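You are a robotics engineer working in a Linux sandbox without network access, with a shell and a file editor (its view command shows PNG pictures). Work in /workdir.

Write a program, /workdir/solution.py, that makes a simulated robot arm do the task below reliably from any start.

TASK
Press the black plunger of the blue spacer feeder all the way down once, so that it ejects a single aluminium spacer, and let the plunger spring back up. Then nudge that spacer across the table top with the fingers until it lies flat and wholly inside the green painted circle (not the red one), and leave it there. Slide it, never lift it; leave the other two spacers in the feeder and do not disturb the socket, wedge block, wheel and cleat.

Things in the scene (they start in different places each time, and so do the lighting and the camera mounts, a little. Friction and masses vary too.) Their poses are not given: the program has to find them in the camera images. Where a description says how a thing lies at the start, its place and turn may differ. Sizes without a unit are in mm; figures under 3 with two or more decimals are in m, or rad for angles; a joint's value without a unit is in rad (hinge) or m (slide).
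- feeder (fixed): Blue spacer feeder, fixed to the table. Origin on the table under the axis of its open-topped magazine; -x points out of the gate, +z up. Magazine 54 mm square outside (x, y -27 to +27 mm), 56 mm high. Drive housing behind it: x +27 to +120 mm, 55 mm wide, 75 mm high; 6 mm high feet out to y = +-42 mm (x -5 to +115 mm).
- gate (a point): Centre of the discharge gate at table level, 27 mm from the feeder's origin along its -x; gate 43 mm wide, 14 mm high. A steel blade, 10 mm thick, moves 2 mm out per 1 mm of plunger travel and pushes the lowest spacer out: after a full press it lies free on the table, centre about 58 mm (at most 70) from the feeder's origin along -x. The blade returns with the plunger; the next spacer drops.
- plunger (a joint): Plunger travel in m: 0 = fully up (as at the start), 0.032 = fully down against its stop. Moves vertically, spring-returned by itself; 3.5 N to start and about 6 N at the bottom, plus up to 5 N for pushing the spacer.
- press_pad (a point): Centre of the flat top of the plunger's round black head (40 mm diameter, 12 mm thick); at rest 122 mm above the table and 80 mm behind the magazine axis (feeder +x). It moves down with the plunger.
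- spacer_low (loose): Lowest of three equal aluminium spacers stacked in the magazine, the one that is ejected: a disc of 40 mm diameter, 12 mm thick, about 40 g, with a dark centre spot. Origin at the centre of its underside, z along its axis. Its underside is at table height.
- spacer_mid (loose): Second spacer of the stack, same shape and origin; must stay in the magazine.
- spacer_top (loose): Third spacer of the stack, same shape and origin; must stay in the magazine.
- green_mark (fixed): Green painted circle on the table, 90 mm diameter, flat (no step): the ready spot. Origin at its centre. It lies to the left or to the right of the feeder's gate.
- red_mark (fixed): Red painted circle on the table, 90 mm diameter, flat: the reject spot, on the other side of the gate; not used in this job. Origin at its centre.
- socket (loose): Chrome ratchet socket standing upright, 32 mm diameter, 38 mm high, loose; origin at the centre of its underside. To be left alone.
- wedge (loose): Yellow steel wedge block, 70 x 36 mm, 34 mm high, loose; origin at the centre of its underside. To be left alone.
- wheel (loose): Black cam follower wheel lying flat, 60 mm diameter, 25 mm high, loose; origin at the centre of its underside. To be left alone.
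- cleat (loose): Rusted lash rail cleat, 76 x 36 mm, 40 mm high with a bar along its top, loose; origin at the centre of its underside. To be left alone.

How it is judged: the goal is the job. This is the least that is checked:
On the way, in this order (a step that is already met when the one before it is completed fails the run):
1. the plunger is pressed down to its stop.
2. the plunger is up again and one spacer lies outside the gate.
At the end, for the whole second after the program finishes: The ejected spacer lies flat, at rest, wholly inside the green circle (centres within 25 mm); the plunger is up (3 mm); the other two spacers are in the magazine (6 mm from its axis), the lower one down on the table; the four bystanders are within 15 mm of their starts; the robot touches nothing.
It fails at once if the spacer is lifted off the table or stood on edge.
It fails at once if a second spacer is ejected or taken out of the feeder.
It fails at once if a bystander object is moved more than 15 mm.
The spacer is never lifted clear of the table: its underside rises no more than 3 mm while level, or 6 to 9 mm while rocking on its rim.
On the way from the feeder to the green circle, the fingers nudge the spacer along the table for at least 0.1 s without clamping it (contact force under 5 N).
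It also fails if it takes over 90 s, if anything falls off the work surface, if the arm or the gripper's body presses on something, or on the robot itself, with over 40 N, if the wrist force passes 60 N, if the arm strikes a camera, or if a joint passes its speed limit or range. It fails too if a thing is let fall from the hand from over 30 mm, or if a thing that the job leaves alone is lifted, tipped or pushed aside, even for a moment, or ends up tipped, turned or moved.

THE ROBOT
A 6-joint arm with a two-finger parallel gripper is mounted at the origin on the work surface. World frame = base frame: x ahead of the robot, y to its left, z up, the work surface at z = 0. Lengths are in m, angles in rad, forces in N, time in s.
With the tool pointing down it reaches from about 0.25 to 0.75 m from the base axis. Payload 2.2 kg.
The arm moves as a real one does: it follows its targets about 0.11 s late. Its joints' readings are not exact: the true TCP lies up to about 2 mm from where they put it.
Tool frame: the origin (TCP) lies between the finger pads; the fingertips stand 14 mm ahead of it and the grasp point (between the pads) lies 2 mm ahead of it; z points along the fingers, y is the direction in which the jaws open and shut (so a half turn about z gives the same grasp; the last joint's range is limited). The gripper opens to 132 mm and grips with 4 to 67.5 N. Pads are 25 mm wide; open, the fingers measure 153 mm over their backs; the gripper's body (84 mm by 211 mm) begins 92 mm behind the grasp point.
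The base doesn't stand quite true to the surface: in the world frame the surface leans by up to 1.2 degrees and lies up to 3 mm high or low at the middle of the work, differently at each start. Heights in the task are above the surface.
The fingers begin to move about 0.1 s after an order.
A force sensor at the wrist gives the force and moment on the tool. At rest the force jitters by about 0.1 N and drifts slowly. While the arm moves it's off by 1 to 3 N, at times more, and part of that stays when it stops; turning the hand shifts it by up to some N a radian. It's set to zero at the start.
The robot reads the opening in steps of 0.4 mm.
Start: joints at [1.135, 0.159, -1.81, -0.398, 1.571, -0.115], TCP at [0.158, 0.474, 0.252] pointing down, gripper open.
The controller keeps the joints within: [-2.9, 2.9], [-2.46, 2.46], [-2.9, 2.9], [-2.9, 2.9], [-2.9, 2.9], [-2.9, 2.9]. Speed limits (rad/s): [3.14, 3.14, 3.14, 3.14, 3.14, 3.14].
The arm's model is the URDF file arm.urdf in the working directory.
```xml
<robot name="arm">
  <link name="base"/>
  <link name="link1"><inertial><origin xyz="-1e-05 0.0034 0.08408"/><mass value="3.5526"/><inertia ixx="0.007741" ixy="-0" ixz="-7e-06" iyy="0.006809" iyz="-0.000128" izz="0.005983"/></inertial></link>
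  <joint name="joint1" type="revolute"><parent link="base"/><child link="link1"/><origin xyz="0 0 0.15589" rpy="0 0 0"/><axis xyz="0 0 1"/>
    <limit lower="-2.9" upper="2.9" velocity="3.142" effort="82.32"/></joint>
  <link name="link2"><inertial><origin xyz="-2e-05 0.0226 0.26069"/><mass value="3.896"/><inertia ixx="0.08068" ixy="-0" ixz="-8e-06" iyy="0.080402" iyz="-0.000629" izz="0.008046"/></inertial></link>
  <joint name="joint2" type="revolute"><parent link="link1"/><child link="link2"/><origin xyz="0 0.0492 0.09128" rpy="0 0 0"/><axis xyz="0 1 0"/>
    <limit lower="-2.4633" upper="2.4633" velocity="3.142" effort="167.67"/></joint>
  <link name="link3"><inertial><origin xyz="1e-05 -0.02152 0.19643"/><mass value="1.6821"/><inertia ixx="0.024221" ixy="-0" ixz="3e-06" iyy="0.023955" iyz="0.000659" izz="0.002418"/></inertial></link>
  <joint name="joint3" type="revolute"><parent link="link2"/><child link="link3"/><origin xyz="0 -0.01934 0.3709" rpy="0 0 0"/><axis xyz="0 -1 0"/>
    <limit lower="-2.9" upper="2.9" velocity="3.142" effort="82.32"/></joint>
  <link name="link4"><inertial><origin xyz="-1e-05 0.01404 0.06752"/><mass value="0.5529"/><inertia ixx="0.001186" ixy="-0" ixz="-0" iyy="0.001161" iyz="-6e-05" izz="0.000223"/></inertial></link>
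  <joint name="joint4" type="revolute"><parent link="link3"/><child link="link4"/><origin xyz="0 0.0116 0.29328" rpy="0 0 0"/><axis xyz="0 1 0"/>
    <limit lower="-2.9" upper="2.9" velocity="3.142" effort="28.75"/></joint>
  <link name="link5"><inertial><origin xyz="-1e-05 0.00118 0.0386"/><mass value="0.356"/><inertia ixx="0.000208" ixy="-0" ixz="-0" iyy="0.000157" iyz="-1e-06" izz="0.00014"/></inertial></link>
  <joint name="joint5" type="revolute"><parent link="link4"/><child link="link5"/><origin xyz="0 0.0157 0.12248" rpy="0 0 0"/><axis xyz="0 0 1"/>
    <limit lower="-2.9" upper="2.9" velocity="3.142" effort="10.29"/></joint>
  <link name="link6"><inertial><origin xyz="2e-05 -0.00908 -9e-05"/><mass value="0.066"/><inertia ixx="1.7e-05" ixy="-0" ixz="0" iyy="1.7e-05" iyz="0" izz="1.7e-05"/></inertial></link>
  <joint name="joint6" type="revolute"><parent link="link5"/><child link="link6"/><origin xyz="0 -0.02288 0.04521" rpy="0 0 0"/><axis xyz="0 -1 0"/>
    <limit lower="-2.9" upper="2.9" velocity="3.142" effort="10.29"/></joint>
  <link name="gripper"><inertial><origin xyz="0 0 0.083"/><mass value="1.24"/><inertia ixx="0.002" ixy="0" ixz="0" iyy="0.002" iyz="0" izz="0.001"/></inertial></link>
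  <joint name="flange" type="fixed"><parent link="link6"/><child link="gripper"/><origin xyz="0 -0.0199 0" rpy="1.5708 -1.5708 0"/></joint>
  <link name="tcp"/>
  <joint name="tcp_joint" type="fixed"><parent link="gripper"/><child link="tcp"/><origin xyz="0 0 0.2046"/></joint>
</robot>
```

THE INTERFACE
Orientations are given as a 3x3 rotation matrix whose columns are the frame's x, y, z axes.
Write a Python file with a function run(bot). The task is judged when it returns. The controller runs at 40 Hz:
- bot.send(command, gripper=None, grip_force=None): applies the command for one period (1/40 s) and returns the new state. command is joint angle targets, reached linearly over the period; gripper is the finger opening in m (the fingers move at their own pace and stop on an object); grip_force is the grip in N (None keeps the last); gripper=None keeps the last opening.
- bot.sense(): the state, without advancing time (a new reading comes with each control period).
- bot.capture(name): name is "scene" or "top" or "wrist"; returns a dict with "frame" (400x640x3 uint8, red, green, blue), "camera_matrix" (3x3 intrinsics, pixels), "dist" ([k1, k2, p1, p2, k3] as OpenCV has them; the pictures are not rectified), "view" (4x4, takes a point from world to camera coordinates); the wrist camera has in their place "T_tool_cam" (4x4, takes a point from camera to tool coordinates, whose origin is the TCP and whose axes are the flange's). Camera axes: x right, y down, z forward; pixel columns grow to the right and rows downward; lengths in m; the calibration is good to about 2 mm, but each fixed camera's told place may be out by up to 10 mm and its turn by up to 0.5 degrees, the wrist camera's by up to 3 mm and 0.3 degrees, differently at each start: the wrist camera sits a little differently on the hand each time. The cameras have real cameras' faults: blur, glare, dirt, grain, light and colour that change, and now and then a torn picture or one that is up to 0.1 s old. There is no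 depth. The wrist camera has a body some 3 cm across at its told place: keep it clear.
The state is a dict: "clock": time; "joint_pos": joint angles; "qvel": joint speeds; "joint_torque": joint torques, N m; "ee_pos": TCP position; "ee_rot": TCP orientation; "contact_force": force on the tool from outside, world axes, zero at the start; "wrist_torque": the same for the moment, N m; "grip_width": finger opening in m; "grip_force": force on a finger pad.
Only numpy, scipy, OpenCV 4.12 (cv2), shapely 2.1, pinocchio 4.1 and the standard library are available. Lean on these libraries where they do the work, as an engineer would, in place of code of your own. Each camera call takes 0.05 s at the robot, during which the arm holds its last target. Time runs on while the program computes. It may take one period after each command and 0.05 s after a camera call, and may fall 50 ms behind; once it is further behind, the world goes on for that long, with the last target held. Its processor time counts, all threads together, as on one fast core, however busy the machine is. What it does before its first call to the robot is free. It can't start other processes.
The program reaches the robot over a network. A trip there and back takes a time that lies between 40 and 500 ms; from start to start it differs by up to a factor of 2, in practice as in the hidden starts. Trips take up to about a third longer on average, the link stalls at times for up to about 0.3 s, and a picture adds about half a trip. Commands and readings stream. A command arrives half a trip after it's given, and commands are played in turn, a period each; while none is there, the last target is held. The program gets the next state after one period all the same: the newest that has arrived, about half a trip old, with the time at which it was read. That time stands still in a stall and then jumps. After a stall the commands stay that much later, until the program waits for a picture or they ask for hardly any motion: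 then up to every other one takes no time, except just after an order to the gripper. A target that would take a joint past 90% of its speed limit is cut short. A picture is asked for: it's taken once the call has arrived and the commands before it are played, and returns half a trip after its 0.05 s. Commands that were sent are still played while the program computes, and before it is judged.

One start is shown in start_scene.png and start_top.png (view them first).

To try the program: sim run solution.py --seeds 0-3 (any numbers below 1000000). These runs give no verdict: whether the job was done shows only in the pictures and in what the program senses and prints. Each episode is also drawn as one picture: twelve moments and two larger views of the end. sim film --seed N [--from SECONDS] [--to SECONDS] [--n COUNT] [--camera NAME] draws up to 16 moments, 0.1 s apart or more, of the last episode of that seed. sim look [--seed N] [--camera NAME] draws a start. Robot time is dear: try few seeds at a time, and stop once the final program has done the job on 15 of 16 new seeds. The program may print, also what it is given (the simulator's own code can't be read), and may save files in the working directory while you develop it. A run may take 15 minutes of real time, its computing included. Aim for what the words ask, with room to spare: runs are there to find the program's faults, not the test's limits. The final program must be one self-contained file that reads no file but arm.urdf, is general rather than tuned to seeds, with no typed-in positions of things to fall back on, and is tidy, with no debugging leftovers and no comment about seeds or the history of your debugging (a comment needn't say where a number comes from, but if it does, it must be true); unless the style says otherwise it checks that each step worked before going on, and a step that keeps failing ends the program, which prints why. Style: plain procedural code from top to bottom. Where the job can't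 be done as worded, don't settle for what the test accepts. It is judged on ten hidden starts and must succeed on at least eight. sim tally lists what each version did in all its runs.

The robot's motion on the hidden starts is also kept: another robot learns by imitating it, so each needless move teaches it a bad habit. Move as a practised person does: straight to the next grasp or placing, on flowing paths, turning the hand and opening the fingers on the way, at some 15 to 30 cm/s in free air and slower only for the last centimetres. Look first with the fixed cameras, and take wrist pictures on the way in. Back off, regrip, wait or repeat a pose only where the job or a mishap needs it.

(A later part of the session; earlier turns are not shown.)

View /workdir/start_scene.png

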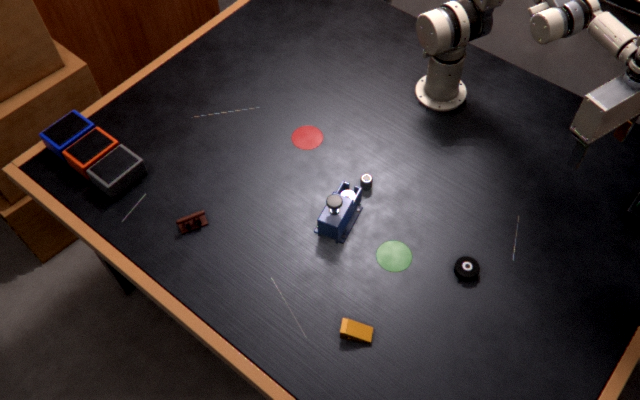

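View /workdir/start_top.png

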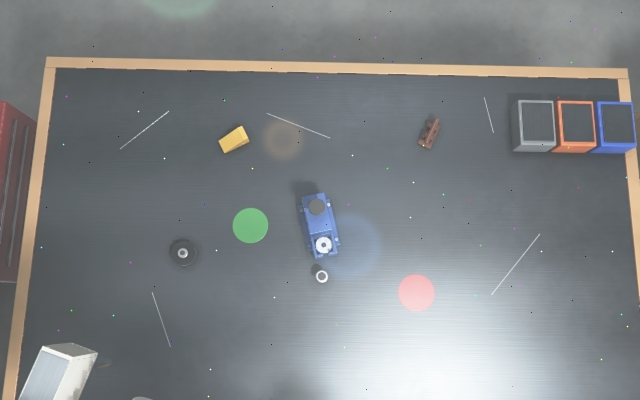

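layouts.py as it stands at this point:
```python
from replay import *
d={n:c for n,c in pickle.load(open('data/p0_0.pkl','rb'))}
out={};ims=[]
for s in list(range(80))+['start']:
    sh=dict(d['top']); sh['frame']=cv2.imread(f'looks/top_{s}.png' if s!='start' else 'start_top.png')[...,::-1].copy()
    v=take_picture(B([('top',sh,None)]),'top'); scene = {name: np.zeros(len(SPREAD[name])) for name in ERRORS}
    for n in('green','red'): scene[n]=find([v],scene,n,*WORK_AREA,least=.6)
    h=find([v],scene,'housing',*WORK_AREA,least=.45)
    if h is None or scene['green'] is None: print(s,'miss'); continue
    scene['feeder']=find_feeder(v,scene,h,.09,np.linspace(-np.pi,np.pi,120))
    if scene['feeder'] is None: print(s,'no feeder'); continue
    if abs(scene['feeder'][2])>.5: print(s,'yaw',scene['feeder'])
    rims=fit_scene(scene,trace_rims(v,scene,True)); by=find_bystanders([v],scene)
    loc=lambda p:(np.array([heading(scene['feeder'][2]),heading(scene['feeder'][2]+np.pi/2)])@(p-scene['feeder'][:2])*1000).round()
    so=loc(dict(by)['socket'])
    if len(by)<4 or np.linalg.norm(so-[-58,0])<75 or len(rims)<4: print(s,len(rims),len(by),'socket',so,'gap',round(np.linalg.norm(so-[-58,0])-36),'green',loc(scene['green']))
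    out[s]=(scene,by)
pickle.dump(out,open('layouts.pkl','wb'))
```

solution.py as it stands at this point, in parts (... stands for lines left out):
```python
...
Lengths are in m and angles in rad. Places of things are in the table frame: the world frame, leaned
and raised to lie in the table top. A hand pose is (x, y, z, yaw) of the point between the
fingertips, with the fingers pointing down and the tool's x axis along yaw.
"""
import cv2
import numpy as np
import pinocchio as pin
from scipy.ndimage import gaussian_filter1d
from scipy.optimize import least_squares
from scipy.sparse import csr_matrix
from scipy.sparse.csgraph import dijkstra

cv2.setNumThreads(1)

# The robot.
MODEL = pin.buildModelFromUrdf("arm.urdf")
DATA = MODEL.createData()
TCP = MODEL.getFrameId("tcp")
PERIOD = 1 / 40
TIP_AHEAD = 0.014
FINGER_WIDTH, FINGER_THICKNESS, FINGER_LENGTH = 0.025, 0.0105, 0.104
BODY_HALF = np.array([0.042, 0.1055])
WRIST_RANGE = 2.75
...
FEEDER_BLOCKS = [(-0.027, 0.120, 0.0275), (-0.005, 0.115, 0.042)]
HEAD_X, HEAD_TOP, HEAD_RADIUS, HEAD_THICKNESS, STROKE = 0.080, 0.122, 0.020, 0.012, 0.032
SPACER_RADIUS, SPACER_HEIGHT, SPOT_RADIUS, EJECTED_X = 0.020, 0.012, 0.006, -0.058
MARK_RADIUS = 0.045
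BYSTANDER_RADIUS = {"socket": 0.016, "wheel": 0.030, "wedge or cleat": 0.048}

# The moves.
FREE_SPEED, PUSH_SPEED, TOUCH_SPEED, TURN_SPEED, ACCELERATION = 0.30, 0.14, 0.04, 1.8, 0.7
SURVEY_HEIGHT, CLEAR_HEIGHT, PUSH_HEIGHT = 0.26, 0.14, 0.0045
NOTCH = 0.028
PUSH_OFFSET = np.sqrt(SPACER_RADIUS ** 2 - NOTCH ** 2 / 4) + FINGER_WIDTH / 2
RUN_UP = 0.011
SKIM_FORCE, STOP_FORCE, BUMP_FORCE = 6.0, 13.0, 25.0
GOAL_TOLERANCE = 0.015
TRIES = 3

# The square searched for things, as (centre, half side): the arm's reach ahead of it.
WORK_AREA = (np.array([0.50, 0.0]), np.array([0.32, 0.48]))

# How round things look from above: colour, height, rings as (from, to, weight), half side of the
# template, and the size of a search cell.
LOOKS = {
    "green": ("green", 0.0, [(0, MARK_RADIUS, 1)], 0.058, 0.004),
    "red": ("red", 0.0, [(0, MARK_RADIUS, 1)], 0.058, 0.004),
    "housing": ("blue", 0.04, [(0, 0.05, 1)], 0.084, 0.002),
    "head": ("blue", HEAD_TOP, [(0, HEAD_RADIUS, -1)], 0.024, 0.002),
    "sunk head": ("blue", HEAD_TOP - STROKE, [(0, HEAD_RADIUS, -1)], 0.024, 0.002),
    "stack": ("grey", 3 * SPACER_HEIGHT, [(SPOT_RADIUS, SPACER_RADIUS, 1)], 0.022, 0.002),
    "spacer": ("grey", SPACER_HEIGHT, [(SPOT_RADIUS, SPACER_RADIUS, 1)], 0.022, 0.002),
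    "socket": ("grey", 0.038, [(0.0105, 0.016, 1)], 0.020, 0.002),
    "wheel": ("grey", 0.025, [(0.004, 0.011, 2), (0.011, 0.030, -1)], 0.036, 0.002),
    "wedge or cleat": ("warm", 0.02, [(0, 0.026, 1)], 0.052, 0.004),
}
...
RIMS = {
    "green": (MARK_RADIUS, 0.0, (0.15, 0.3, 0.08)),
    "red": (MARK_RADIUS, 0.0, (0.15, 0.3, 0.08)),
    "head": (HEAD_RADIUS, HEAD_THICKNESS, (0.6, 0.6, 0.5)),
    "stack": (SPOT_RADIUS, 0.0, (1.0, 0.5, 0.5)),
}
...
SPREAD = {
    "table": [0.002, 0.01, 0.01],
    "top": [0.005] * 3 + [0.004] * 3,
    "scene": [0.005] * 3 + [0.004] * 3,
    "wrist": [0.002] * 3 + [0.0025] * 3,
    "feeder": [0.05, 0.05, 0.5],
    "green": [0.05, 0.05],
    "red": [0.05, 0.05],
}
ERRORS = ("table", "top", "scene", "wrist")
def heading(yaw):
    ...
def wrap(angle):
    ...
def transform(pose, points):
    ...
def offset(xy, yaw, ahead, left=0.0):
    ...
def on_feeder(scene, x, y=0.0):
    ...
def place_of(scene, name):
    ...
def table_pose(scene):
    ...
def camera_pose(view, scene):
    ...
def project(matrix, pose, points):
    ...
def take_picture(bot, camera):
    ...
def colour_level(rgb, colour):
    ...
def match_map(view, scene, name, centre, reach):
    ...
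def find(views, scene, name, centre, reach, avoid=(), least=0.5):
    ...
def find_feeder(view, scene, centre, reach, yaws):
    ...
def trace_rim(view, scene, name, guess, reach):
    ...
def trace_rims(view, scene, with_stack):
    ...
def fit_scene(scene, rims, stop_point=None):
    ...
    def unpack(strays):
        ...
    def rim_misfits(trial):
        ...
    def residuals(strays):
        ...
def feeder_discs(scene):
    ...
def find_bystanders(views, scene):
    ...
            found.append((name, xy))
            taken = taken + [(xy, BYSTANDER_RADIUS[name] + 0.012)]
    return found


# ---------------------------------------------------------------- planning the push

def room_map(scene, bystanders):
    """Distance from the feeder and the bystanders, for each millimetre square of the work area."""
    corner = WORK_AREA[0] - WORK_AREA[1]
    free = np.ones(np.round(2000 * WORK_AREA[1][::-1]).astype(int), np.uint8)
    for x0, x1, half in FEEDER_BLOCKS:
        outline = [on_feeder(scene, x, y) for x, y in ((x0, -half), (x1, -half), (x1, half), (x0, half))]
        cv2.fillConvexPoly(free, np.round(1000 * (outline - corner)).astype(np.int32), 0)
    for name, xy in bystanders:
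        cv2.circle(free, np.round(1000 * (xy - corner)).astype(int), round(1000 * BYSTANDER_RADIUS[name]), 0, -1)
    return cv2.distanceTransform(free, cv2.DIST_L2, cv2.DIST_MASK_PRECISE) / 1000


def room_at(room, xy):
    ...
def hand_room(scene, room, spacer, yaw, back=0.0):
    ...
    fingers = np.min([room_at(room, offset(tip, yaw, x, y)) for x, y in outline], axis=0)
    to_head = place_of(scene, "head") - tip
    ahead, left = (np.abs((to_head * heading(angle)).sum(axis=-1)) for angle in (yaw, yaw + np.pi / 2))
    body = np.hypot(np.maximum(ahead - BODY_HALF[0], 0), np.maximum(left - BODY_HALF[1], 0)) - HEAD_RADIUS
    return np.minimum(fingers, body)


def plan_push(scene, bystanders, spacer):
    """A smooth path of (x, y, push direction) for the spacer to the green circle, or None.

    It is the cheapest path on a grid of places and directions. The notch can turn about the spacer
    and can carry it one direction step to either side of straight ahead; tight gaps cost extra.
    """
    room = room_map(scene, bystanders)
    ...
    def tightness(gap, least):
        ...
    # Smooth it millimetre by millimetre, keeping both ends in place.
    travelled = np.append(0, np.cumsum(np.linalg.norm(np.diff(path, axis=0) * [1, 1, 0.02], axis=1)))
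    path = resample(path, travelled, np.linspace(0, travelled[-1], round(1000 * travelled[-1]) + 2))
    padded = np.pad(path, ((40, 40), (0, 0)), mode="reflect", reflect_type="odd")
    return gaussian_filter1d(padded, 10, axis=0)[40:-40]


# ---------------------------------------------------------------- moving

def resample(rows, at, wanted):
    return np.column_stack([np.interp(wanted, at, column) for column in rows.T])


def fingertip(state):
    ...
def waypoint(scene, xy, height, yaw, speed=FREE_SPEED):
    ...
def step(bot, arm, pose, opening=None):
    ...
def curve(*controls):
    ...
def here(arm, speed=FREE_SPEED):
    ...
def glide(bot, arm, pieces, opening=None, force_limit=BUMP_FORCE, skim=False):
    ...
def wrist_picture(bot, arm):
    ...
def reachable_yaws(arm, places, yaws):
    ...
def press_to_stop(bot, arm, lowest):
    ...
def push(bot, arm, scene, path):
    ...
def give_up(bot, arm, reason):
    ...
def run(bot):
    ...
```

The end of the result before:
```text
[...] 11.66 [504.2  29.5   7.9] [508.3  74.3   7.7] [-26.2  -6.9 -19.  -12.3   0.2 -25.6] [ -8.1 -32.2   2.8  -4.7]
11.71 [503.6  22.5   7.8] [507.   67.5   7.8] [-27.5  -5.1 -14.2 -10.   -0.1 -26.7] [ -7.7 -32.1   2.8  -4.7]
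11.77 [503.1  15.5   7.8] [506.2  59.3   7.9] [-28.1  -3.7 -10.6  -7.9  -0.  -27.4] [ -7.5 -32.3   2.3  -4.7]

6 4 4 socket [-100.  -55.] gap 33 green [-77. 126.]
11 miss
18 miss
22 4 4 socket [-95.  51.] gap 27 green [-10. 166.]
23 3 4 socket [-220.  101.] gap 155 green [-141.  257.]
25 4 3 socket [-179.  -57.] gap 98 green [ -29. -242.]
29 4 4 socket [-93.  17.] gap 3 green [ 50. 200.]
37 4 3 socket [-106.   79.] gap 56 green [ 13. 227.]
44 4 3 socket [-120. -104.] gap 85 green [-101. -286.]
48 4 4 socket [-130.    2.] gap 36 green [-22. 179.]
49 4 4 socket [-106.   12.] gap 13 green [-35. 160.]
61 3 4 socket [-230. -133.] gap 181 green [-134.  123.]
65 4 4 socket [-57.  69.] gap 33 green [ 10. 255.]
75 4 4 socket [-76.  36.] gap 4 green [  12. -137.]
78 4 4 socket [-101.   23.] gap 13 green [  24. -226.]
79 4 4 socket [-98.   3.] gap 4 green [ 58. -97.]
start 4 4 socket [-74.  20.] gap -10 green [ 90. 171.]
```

```bash
cd /workdir; cat > t4.py <<'E'
import pickle,glob
from solution import *
from scipy.signal import lfilter
np.set_printoptions(precision=4,suppress=True,linewidth=170)
class Nul:
    def send(s,q,**k): return q
segs=[]
for f in sorted(glob.glob('data/r_*')):
    d=pickle.load(open(f,'rb')); L=d['log']; arm={'joints':np.array(L[0][2]['joint_pos'])}
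    Q=np.array([step(Nul(),arm,p) for _,p,s in L]); M=np.array([s['joint_pos'] for _,_,s in L]); t=np.array([s['clock'] for _,_,s in L]); F=np.array([s['contact_force'] for _,_,s in L])
    segs.append((Q,M,t,F))
    tq=np.array([s['joint_torque'] for _,_,s in L]); V=np.array([s['qvel'] for _,_,s in L])
    g=np.array([pin.computeGeneralizedGravity(MODEL,DATA,q).copy() for q in M]); r=tq-g
    print('friction',[round(np.median((r[:,j]*np.sign(V[:,j]))[(abs(V[:,j])>.03)]),2) for j in range(4)])
def lp(x,tau): a=np.exp(-PERIOD/tau); return lfilter([1-a],[1,-a],x-x[0],axis=0)+x[0]
for j in range(4):
  best=[]
  for eps in (.0005,.002,.004):
   for tau in (.1,.15,.2,.3,.45):
    X=[];Y=[]
    for Q,M,t,F in segs:
        s=np.zeros(len(Q))
        for k in range(1,len(Q)): s[k]=np.clip(s[k-1]+(Q[k,j]-Q[k-1,j])/eps,-1,1)
        h=s-lp(s,tau); n=np.arange(len(Q)); Qs=lp(Q,.04); hs=lp(h,.04)
        for a in range(12,len(Q)-20,20):
            w=slice(a,a+20)
            if np.ptp(t[a-12:a+20]-n[a-12:a+20]*PERIOD)>.04 or abs(F[w,2]).max()>3.5: continue
            k0=(t[w]-t[a])/PERIOD+a; ds=np.arange(4,18,.1)
            e=[M[w]-resample(Qs,n,k0-dl) for dl in ds]; i=np.argmin([(x**2).sum() for x in e])
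            if np.ptp(Q[w],axis=0).max()<.05: continue
            Y.append(e[i][:,j]); X.append(np.interp(k0-ds[i],n,hs))
    X=np.concatenate(X);Y=np.concatenate(Y);c=X@Y/(X@X); best.append((round((Y-c*X).std()/Y.std(),2),eps,tau,round(c,4),round(Y.std(),4)))
  print(j+1,*[tuple(map(float,b)) for b in sorted(best)[:4]])
E
python3 t4.py
```

```text
friction [np.float64(6.63), np.float64(13.42), np.float64(5.37), np.float64(1.72)]
friction [np.float64(7.36), np.float64(14.1), np.float64(5.48), np.float64(1.7)]
1 (0.75, 0.004, 0.45, -0.005, 0.0028) (0.79, 0.002, 0.45, -0.0046, 0.0028) (0.79, 0.004, 0.3, -0.0061, 0.0028) (0.84, 0.002, 0.3, -0.0055, 0.0028)
2 (0.51, 0.004, 0.45, -0.005, 0.0034) (0.55, 0.002, 0.45, -0.0049, 0.0034) (0.56, 0.004, 0.3, -0.006, 0.0034) (0.63, 0.002, 0.3, -0.0056, 0.0034)
3 (0.6, 0.004, 0.45, -0.0046, 0.0036) (0.63, 0.004, 0.3, -0.0053, 0.0036) (0.64, 0.002, 0.45, -0.0043, 0.0036) (0.69, 0.004, 0.2, -0.0061, 0.0036)
4 (0.88, 0.004, 0.45, -0.0034, 0.0039) (0.89, 0.002, 0.45, -0.0031, 0.0039) (0.91, 0.004, 0.3, -0.0038, 0.0039) (0.93, 0.0005, 0.45, -0.0026, 0.0039)
```

```bash
cd /workdir; cat > t5.py <<'E'
import pickle,glob,sys
from solution import *
from scipy.signal import lfilter
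np.set_printoptions(precision=4,suppress=True,linewidth=170)
def ikq(poses,q):
    out=[]
    for p in poses:
        goal=pin.SE3(pin.rpy.rpyToMatrix(np.pi,0,float(p[3])),p[:3]+[0,0,TIP_AHEAD])
        for _ in range(3):
            J=pin.computeFrameJacobian(MODEL,DATA,q,TCP);pin.framesForwardKinematics(MODEL,DATA,q);q=q+np.linalg.solve(J,pin.log6(DATA.oMf[TCP].actInv(goal)).vector)
        out.append(q)
    return np.array(out)
segs=[]
for f in sys.argv[1:]:
    d=pickle.load(open(f,'rb')); L=d['log'][:d['n']]
    P=np.array([p for _,p,s in L]); Q=ikq(P,np.array(L[0][2]['joint_pos'])); Z=np.array([fingertip(s)[2] for _,_,s in L])
    Jz=np.array([pin.computeFrameJacobian(MODEL,DATA,q,TCP,pin.LOCAL_WORLD_ALIGNED)[2] for q in Q])
    k=np.array([i for i in range(20,len(P)) if np.ptp(P[i-16:i-4,2])<.002 and np.ptp(P[i-16:i,:2],axis=0).max()>.004])
    segs.append((Q,P,Z,Jz,k))
def lp(x,tau): a=np.exp(-PERIOD/tau); return lfilter([1-a],[1,-a],x-x[0],axis=0)+x[0]
res=[]
for eps in (.0005,.001,.002,.004,.006):
 for tau in (.1,.15,.2,.3,.45,.7):
  for lag in (6,7,8,9,10):
    X=[];Y=[]
    for Q,P,Z,Jz,k in segs:
        s=np.zeros_like(Q)
        for i in range(1,len(Q)): s[i]=np.clip(s[i-1]+(Q[i]-Q[i-1])/eps,-1,1)
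        h=lp(s-lp(s,tau),.03); X.append((Jz*h)[k-lag][:,1:4]); Y.append(Z[k]-P[k-10,2])
    X=np.vstack(X);Y=np.concatenate(Y);c=np.linalg.lstsq(X,Y,rcond=None)[0]; res.append((round(float(abs(Y-X@c).max())*1000,2),round(float((Y-X@c).std()*1000),3),eps,tau,lag,c))
print(Y.std()*1000,abs(Y).max()*1000)
for r in sorted(res,key=lambda r:r[1])[:8]: print(r)
E
python3 t5.py data/r_*
```

```text
1.1390889711334455 3.3575116625895465
(1.97, 0.61, 0.006, 0.7, 8, array([-0.0031,  0.0021,  0.0047]))
(2.01, 0.613, 0.004, 0.7, 10, array([-0.0032,  0.0014,  0.004 ]))
(2.01, 0.613, 0.006, 0.7, 7, array([-0.0031,  0.0018,  0.0043]))
(2.04, 0.616, 0.004, 0.7, 9, array([-0.0032,  0.0013,  0.0039]))
(1.94, 0.622, 0.006, 0.7, 9, array([-0.003 ,  0.0023,  0.0049]))
(2.06, 0.633, 0.006, 0.7, 6, array([-0.0031,  0.0016,  0.0038]))
(2.07, 0.636, 0.004, 0.7, 8, array([-0.0032,  0.0013,  0.0037]))
(2.39, 0.64, 0.006, 0.45, 9, array([-0.0035,  0.0008,  0.0013]))
```

```bash
cd /workdir; python3 - <<'E'
s=open('solution.py').read()
a=s.index('def plan_push('); b=s.index('# ---------------------------------------------------------------- moving')
s=s[:a]+'''def search_route(scene, room, spacer):
    """The cheapest chain of (x, y, hand direction) on a grid from the spacer to the goal, or None.

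    The notch can turn about the spacer and can carry it somewhat sideways; tight gaps cost extra.
    """
    line = scene["green"] - spacer
    count, border = max(round(np.linalg.norm(line) / 0.006), 1), 22
    cell, bearing = np.linalg.norm(line) / count, np.arctan2(line[1], line[0])
    along, across = np.mgrid[-border:count + border + 1, -border:border + 1]
    places = offset(spacer, bearing, cell * along[..., None], cell * across[..., None])
    turns = np.linspace(0, 2 * np.pi, 24, endpoint=False)
    moves = [(i, j) for i in range(-3, 4) for j in range(-3, 4) if np.gcd(i, j) == 1 and i * i + j * j <= 10]

    def tightness(gap, least=LEAST_GAP):
        return np.where(gap < least, np.inf, (np.maximum(ROOMY_GAP - gap, 0) / 0.005) ** 3)

    spacer_gap = room_at(room, places) - SPACER_RADIUS
    cost = 1 + tightness(spacer_gap, min(LEAST_GAP, spacer_gap[border, border] - 0.0005))
    cost = cost + np.array([tightness(hand_room(scene, room, places, bearing + turn)) for turn in turns])
    nodes = np.arange(cost.size).reshape(cost.shape)
    inner = nodes[:, 3:-3, 3:-3].reshape(len(turns), -1)
    links = []
    for index, turn in enumerate(turns):
        links += [(inner[index], inner[(index + side) % len(turns)], 0.008) for side in (-1, 1)]
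        for i, j in moves:
            slip = abs(wrap(np.arctan2(j, i) - turn))
            if slip < SLIP:
                links.append((inner[index], inner[index] + i * cost.shape[2] + j, cell * np.hypot(i, j) * (1 + slip ** 2)))
    starts, ends = (np.concatenate([link[side] for link in links]) for side in (0, 1))
    weights = np.concatenate([length * (cost.flat[a] + cost.flat[b]) / 2 for a, b, length in links])

    # One more node leads to each direction at the start, priced by the room to lower the fingers there.
    source = cost.size
    landing = np.array([hand_room(scene, room, spacer[None, None], bearing + turn, RUN_UP).item() for turn in turns])
    starts, ends = np.append(starts, [source] * len(turns)), np.append(ends, nodes[:, border, border])
    weights = np.append(weights, 0.02 * (1 + tightness(landing)))
    graph = csr_matrix((weights, (starts, ends)), shape=(source + 1, source + 1))
    totals, previous = dijkstra(graph, indices=source, return_predecessors=True)
    goals = nodes[:, border + count, border]
    route = [goals[totals[goals].argmin()]]
    if not np.isfinite(totals[route[0]]):
        return None
    while previous[route[-1]] != source:
        route.append(previous[route[-1]])
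    index, i, j = np.unravel_index(route[::-1], cost.shape)
    return np.column_stack([places[i, j], np.unwrap(bearing + turns[index])])


def plan_push(scene, bystanders, spacer):
    """A smooth path for the spacer, as rows of (x, y, hand direction, least gap), or None."""
    room = room_map(scene, bystanders)
    route = search_route(scene, room, spacer)
    if route is None:
        return None
    travelled = np.append(0, np.cumsum(np.linalg.norm(np.diff(route, axis=0) * [1, 1, 0.01], axis=1)))
    route = resample(route, travelled, np.linspace(0, travelled[-1], round(1000 * travelled[-1]) + 2))
    padded = np.pad(route, ((250, 250), (0, 0)), mode="reflect", reflect_type="odd")

    def gaps(path):
        places = path[None, :, :2]
        return np.minimum(room_at(room, places) - SPACER_RADIUS, hand_room(scene, room, places, path[:, 2]))[0]

    # Take the widest rounding (in mm) that keeps the gaps open and the spacer well seated in the notch.
    wanted = np.minimum(minimum_filter1d(gaps(route), 41) - 0.001, 0.7 * ROOMY_GAP)
    for width in (60, 45, 33, 24, 17, 12, 8, 5):
        path = gaussian_filter1d(padded, width, axis=0)[250:-250]
        motion = np.gradient(path[:, :2], axis=0)
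        slip = np.abs(wrap(np.arctan2(motion[:, 1], motion[:, 0]) - path[:, 2]))
        if (gaps(path) >= wanted).all() and slip.max() < 1.15 * SLIP:
            break
    return np.column_stack([path, gaps(path)])


'''+s[b:]
s=s.replace("import gaussian_filter1d","import gaussian_filter1d, minimum_filter1d")
s=s.replace("RUN_UP = 0.011\n","RUN_UP = 0.011\nSLIP = np.arcsin(NOTCH / 2 / SPACER_RADIUS) - 0.27\nLEAST_GAP, ROOMY_GAP = 0.002, 0.015\n")
open('solution.py','w').write(s)
E
cat > t6.py <<'E'
import pickle,sys,time
from solution import *
import solution as S
L=pickle.load(open('layouts.pkl','rb'))
def setn(n):
    S.NOTCH=n; S.PUSH_OFFSET=np.sqrt(.0004-n*n/4)+.0125; S.SLIP=np.arcsin(n/.04)-.27
def draw(scene,by,p,label):
    im=np.full((250,420,3),255,np.uint8); c=scene['feeder'][:2]; sg=np.sign(scene['green'][1]-c[1])
    px=lambda q:np.round(np.stack([110+sg*(np.asarray(q)[...,1]-c[1])*800,110-(np.asarray(q)[...,0]-c[0])*800],-1)).astype(np.int32)
    cv2.circle(im,px(scene['green']),36,(150,230,150),-1)
    for x0,x1,h in FEEDER_BLOCKS: cv2.fillConvexPoly(im,px([on_feeder(scene,x,y) for x,y in((x0,-h),(x1,-h),(x1,h),(x0,h))]),(200,120,60))
    cv2.circle(im,px(place_of(scene,'head')),16,(0,0,0),-1)
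    for n,xy in by: cv2.circle(im,px(xy),int(800*BYSTANDER_RADIUS[n]),(0,0,200),-1)
    if p is not None:
        cv2.polylines(im,[px(p[:,:2])],False,(0,0,0))
        for r in list(p[::25])+[p[-1]]:
            t=offset(r[:2],r[2],-S.PUSH_OFFSET); w=S.NOTCH/2+.0105
            cv2.polylines(im,[px([offset(t,r[2],x,y) for x,y in((-.0125,-w),(.0125,-w),(.0125,w),(-.0125,w))])],True,(0,140,255))
        cv2.circle(im,px(p[0,:2]),16,(90,90,90))
    cv2.putText(im,label,(2,244),0,.5,(0,0,0)); return im
if __name__=='__main__':
  for n in map(float,sys.argv[1:]):
    setn(n); R=[];ims=[]
    for s,(scene,by) in L.items():
        t=time.process_time(); sp=on_feeder(scene,-.057); p=plan_push(scene,by,sp); t=time.process_time()-t
        if p is None: print(s,'none'); continue
        ln=np.linalg.norm(np.diff(p[:,:2],axis=0),axis=1).sum(); m=np.gradient(p[:,:2],axis=0)
        R.append((s if s!='start' else -1,p[:,3].min()*1000,p[12:,3].min()*1000,ln/np.linalg.norm(p[-1,:2]-sp),np.degrees(abs(np.diff(p[:,2])).sum()),np.degrees(abs(np.diff(p[:,2])).max()),np.degrees(abs(wrap(np.arctan2(m[:,1],m[:,0])-p[:,2])).max()),t))
        ims.append(draw(scene,by,p,' '.join(f'{x:.1f}' for x in R[-1][:7])))
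    R=np.array(R); np.set_printoptions(precision=2,suppress=True,linewidth=150); o=np.argsort(R[:,1]); print(n,'median',np.median(R,0)[1:],'max',R.max(0)[1:]); print(R[o[:7]])
    pick=list(dict.fromkeys(list(o[:10])+list(np.argsort(-R[:,4])[:10])+list(range(30))))[:30]
    cv2.imwrite('m0.png',np.vstack([np.hstack([ims[i] for i in pick[r*5:r*5+5]]) for r in range(6)]))
E
OMP_NUM_THREADS=1 python3 t6.py .028 .020 .022
```

View /workdir/m0.png

```text
29 none
75 none
79 none
start none
0.028 median [ 9.18  9.88  1.01 15.    0.2  23.74  0.08] max [ 10.28  12.09   2.18 240.     5.69 165.97   0.12]
[[ 22.     1.03   1.03   1.     0.     0.    11.1    0.07]
 [ 78.     2.78   2.78   2.18 225.     3.18  15.85   0.09]
 [ 49.     5.25   5.25   1.     0.     0.     7.36   0.07]
 [ 10.     7.21   9.37   1.01   0.     0.    18.51   0.09]
 [ 42.     7.47   9.26   1.    15.     0.11  15.     0.08]
 [ 65.     7.61   7.61   1.55 240.     5.69 134.45   0.11]
 [ 17.     7.69   9.25   1.01   0.     0.    15.     0.09]]
75 none
start none
0.02 median [ 9.27  9.87  1.02 30.    0.24 12.83  0.09] max [  9.96  12.     2.1  285.     5.72 174.72   0.12]
[[ 29.     2.09   2.27   2.03 210.     5.34  44.57   0.1 ]
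 [ 79.     3.59   3.59   1.27 105.     1.48   7.43   0.08]
 [ 78.     3.63   3.63   1.02  30.     0.25   4.6    0.09]
 [  6.     4.47   4.53   1.     0.     0.     0.     0.06]
 [ 21.     5.57   5.57   1.16  60.     3.35  11.6    0.09]
 [ 22.     6.12   6.12   1.    30.     0.41   3.81   0.07]
 [ 41.     6.27   6.27   1.03  45.     0.36  11.46   0.11]]
75 none
start none
0.022 median [ 9.48 10.11  1.01 18.2   0.18 15.    0.1 ] max [  9.97  12.03   2.1  284.7    5.72 178.22   0.13]
[[ 29.     1.28   1.5    1.93 210.     2.44  17.36   0.1 ]
 [ 79.     2.84   2.84   1.19 105.     1.48  15.     0.09]
 [ 78.     3.89   4.25   1.03  45.     0.25   7.74   0.1 ]
 [ 22.     5.19   5.19   1.01  18.44   0.35  12.76   0.1 ]
 [ 40.     6.89   6.89   1.     0.     0.    15.     0.09]
 [ 65.     7.7   10.11   1.32 284.7    5.72 178.22   0.11]
 [  6.     7.75   9.49   1.    75.     5.63  90.     0.08]]
```

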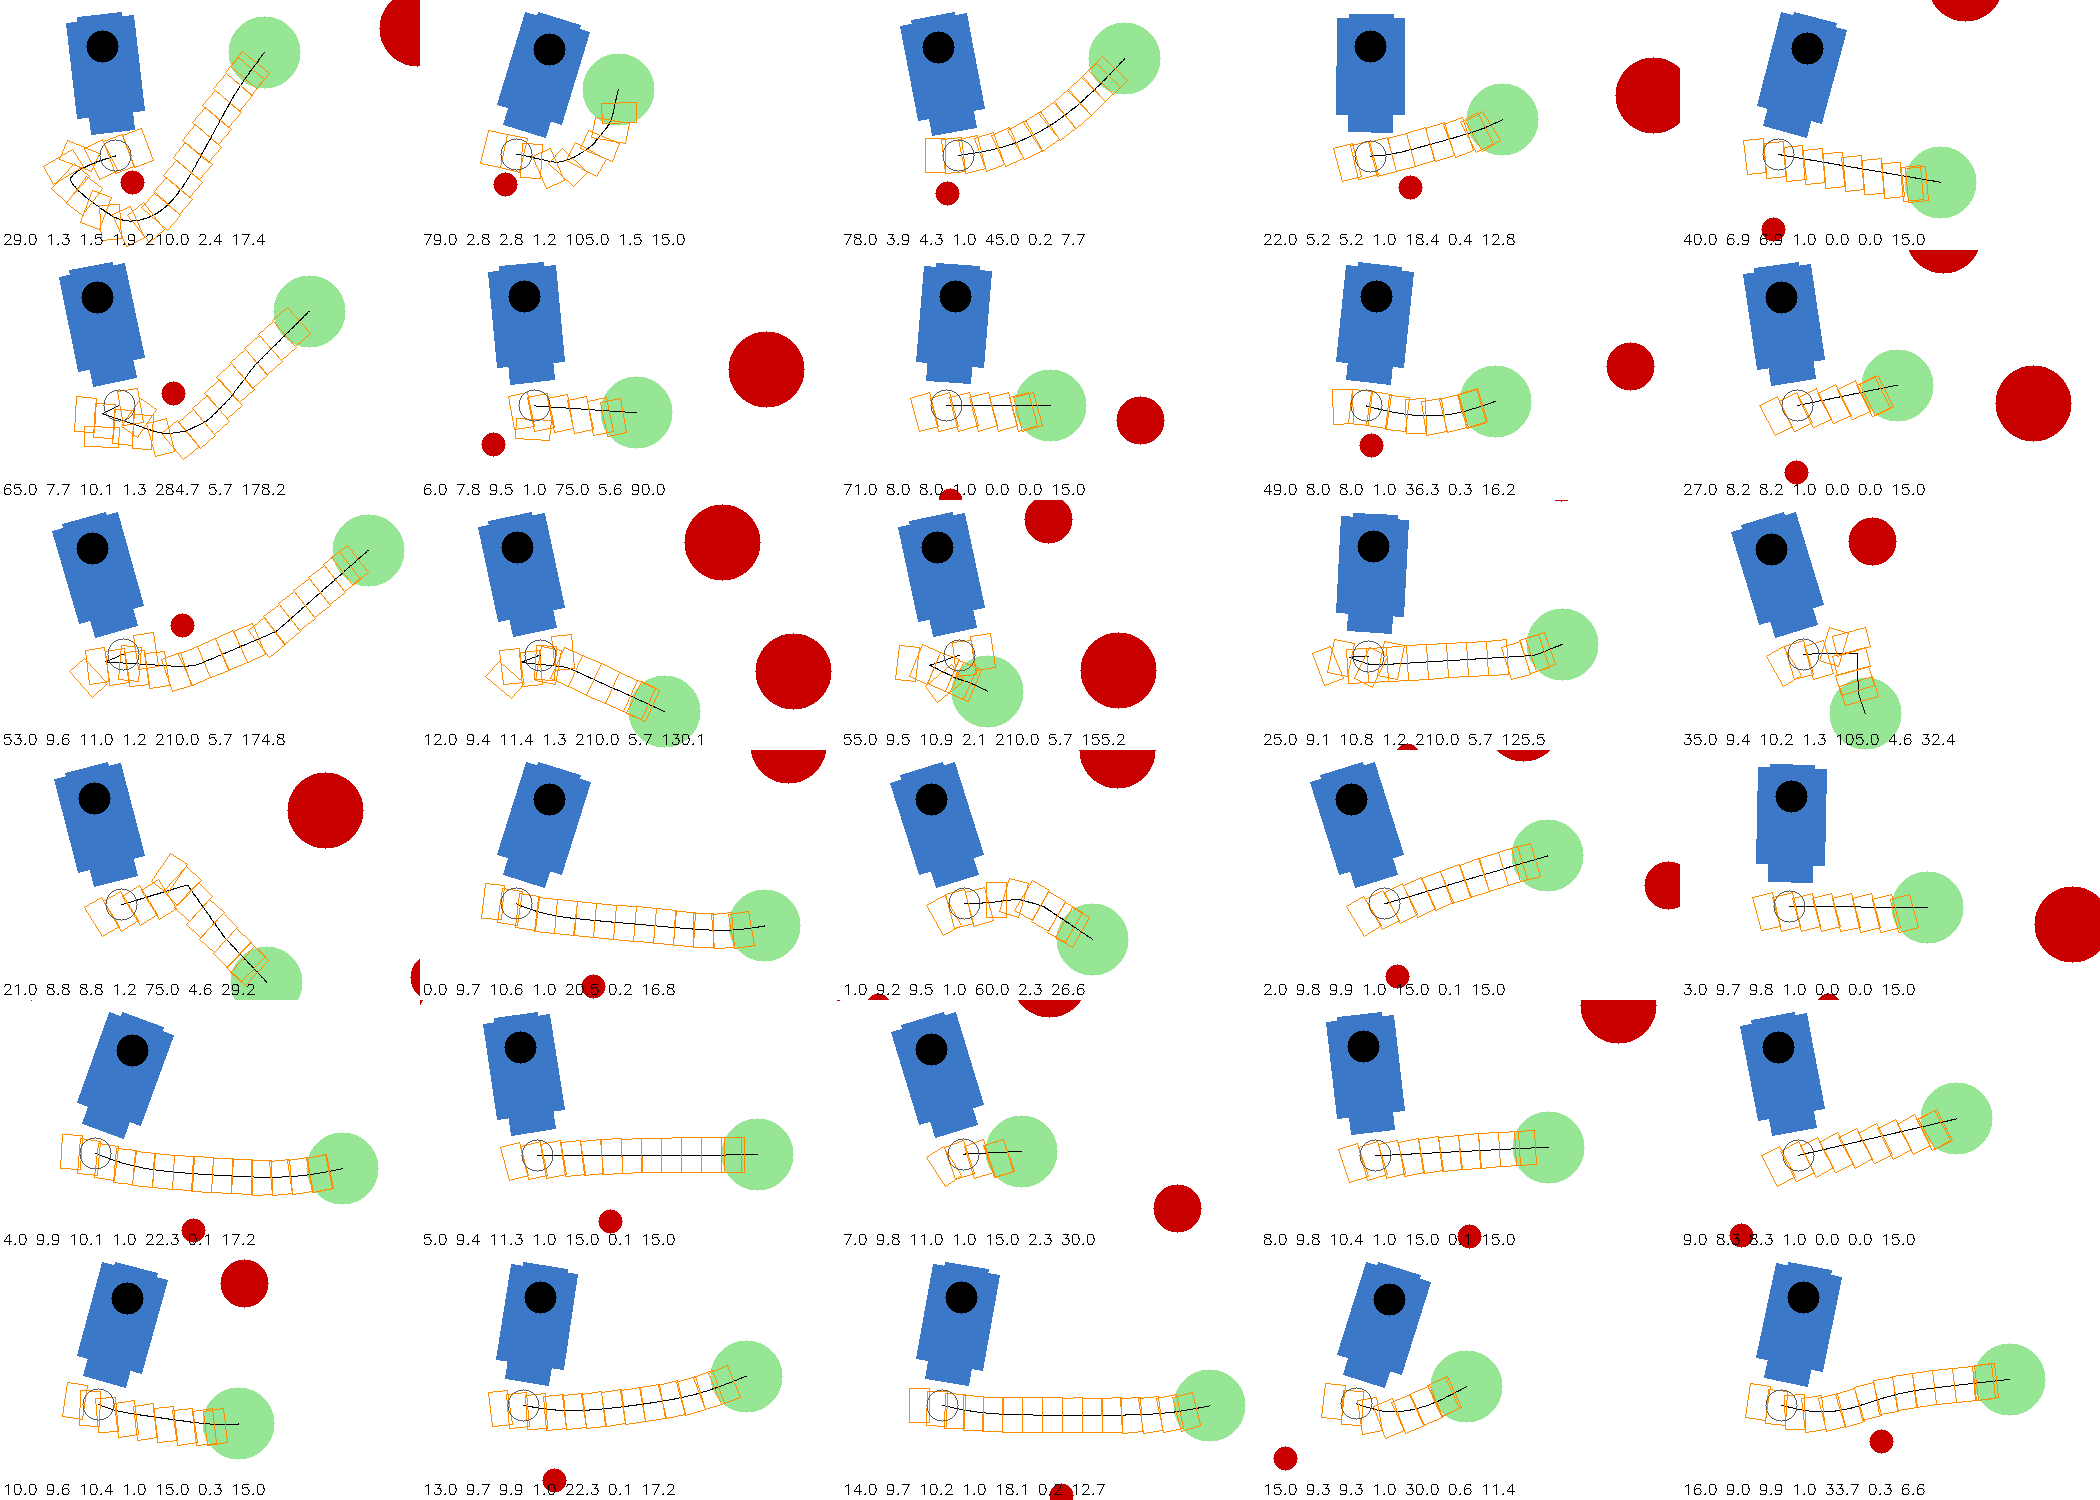

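```bash
cd /workdir; python3 - <<'E'
s=open('solution.py').read()
def rep(a,b):
    global s
    assert s.count(a)==1,a
    s=s.replace(a,b)
a=s.index('def room_map('); b=s.index('# ---------------------------------------------------------------- moving')
s=s[:a]+'''# Here points of the table are complex numbers x + iy in the feeder's frame. A path is the spacer's
# places, the hand's directions and the notch's widths.

def box_gap(points, half_length, half_width):
    """Signed distance of points from a box centred on the origin."""
    dx, dy = np.abs(points.real) - half_length, np.abs(points.imag) - half_width
    return np.hypot(np.maximum(dx, 0), np.maximum(dy, 0)) + np.minimum(np.maximum(dx, dy), 0)


def push_offset(notch):
    """How far the fingers' middle is behind the centre of a spacer that is seated in the notch."""
    return np.sqrt(SPACER_RADIUS ** 2 - notch ** 2 / 4) + FINGER_WIDTH / 2


def path_gaps(places, yaws, notches, discs):
    """The gaps round the spacer, the fingers and the gripper's body, starting with the run-up."""
    facing = np.exp(1j * yaws)
    tips = places - facing * push_offset(notches)
    tips = np.concatenate([tips[..., :1] - RUN_UP * facing[..., :1], tips], axis=-1)
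    places, facing, notches = (np.concatenate([each[..., :1], each], axis=-1) for each in (places, facing, notches))
    fingers = FINGER_WIDTH / 2, notches / 2 + FINGER_THICKNESS
    corners = np.array([tips + facing * (x * fingers[0] + 1j * y * fingers[1]) for x in (-1, 1) for y in (-1, 1)])
    spacer_gaps, finger_gaps = [], []
    for x0, x1, half in FEEDER_BLOCKS:
        spacer_gaps.append(box_gap(places - (x0 + x1) / 2, (x1 - x0) / 2, half) - SPACER_RADIUS)
        finger_gaps += list(box_gap(corners - (x0 + x1) / 2, (x1 - x0) / 2, half))
        finger_gaps += [box_gap((x + 1j * y - tips) / facing, *fingers) for x in (x0, x1) for y in (-half, half)]
    gaps = [np.min(spacer_gaps, axis=0), np.min(finger_gaps, axis=0),
            box_gap((HEAD_X - tips) / facing, *BODY_HALF) - HEAD_RADIUS]
    for centre, radius in discs:
        gaps += [np.abs(places - centre) - SPACER_RADIUS - radius, box_gap((centre - tips) / facing, *fingers) - radius]
    return np.stack(gaps, axis=-1)


def shaped_path(shape, start, goal, samples):
    """The path for a spline's inner control points, its slips and its notch widths."""
    shares = np.linspace(0, 1, samples)
    basis, slope = SPLINE(shares).T, SPLINE(shares, nu=1).T
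    xs, ys, slips, widths = np.split(shape, np.cumsum([CONTROLS - 2, CONTROLS - 2, CONTROLS]), axis=-1)
    ends = np.ones_like(xs[..., :1])
    controls = np.concatenate([start * ends, xs + 1j * ys, goal * ends], axis=-1)
    notches = np.clip(widths, NARROW_NOTCH, NOTCH) @ basis

    # The notch can carry the spacer sideways, by its half angle less a safety margin.
    slip = np.maximum(np.arcsin(notches / 2 / SPACER_RADIUS) - 0.35, 0) * (np.tanh(slips) @ basis)
    return controls @ basis, np.unwrap(np.angle(controls @ slope)) + slip, notches


def plan_push(scene, bystanders, spacer):
    """Rows of (x, y, hand direction, notch, least gap) that take the spacer to the goal, or None.

    The path is bent to be short and gently curved and to keep its gaps open. The notch narrows only
    where there is no other way through.
    """
    origin, axis = complex(*scene["feeder"][:2]), scene["feeder"][2]

    def local(xy):
        return (complex(*xy) - origin) * np.exp(-1j * axis)

    start, goal = local(spacer), local(scene["green"])
    discs = [(local(xy), BYSTANDER_RADIUS[name]) for name, xy in bystanders]

    def residuals(shapes):
        places, yaws, notches = shaped_path(shapes, start, goal, 50)
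        lengths = np.abs(np.diff(places))
        tightness = (np.maximum(ROOMY_GAP - path_gaps(places, yaws, notches, discs), 0) / 0.005) ** 2
        shares = np.pad(lengths, ((0, 0), (2, 0)), mode="edge") / 0.01
        return np.hstack([(tightness * np.sqrt(shares)[..., None]).reshape(len(shapes), -1),
                          50 * lengths / np.sqrt(abs(goal - start)),
                          0.4 * np.diff(yaws) / np.sqrt(lengths + 1e-4),
                          0.3 * shapes[:, -2 * CONTROLS:-CONTROLS],
                          (NOTCH - shapes[:, -CONTROLS:]) / 0.005])

    def jacobian(shape):
        values = residuals(shape - 1e-6 * np.eye(len(shape) + 1, len(shape), -1))
        return (values[0] - values[1:]).T / 1e-6

    # Start from leaving the gate on the goal's side; failing that, from detours round the front.
    side = 1j * np.copysign(0.05, goal.imag - start.imag)
    routes = [[side], [side, 2 * side - 0.05], [-side, -side - 0.1, side - 0.1]]
    scale = [0.02] * (2 * CONTROLS - 4) + [1.0] * CONTROLS + [0.005] * CONTROLS
    best = None
    for route in routes:
        corners = np.array([start, *(start + np.array(route)), goal])
        travelled = np.append(0, np.cumsum(np.abs(np.diff(corners))))
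        inner = np.interp(np.linspace(0, travelled[-1], CONTROLS)[1:-1], travelled, corners)
        guess = np.concatenate([inner.real, inner.imag, np.zeros(CONTROLS), np.full(CONTROLS, NOTCH)])
        fit = least_squares(lambda shape: residuals(shape[None])[0], guess, jacobian, x_scale=scale,
                            ftol=2e-3, max_nfev=50)
        path = shaped_path(fit.x, start, goal, 200)
        gaps = path_gaps(*path, discs).min(axis=-1)
        if gaps.min() > min(LEAST_GAP, gaps[0] - 0.0005) and gaps.min() > -0.001 and (best is None or fit.cost < best[0]):
            best = fit.cost, path, gaps[1:]
            if gaps.min() > ROOMY_GAP / 2:
                break
    if best is None:
        return None
    _, (places, yaws, notches), gaps = best
    places = origin + places * np.exp(1j * axis)
    return np.column_stack([places.real, places.imag, yaws + axis, notches, gaps])


'''+s[b:]
rep("import gaussian_filter1d, minimum_filter1d","import gaussian_filter1d")
rep("from scipy.sparse import csr_matrix\nfrom scipy.sparse.csgraph import dijkstra\n","")
rep("from scipy.ndimage","from scipy.interpolate import BSpline\nfrom scipy.ndimage")
a=s.index("NOTCH = 0.028"); b=s.index("SKIM_FORCE, STOP")
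s=s[:a]+'''NOTCH, NARROW_NOTCH, RUN_UP = 0.026, 0.006, 0.011
LEAST_GAP, ROOMY_GAP = 0.002, 0.014
CONTROLS = 7
SPLINE = BSpline(np.pad(np.linspace(0, 1, CONTROLS - 2), 3, mode="edge"), np.eye(CONTROLS), 3)
'''+s[b:]
open('solution.py','w').write(s)
t=open('t6.py').read()
t=t.replace("S.PUSH_OFFSET); w=S.NOTCH/2","push_offset(r[3])); w=r[3]/2").replace("p[::25]","p[::20]").replace("p[:,3].min()*1000,p[12:,3].min()*1000","p[:,4].min()*1000,p[:,3].min()*1000").replace("setn(n); ","").replace("np.degrees(abs(np.diff(p[:,2])).max())","np.degrees((abs(np.diff(p[:,2]))/np.linalg.norm(np.diff(p[:,:2],axis=0),axis=1)).max())/1000")
open('t6.py','w').write(t)
E
OMP_NUM_THREADS=1 python3 t6.py .026
```

View /workdir/m0.png

```text
75 none
start none
0.026 median [10.   25.94  1.01 16.56  0.16 18.68  0.03] max [ 10.    26.     1.43 128.49  11.63  21.08   0.17]
[[ 29.     3.11   9.91   1.06  83.     6.4   17.37   0.17]
 [ 79.     4.68  14.24   1.27 111.55   3.18  11.94   0.15]
 [ 65.     6.48  25.98   1.19 116.44   2.07  21.08   0.11]
 [ 55.     7.46  26.     1.43 128.49   4.27  20.03   0.05]
 [  6.     7.98  23.01   1.    16.61  11.63  14.18   0.15]
 [ 22.     8.07  15.55   1.01   8.09   0.34  18.     0.02]
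 [ 35.     8.36  25.2    1.16  88.61   1.46  19.52   0.05]]
```

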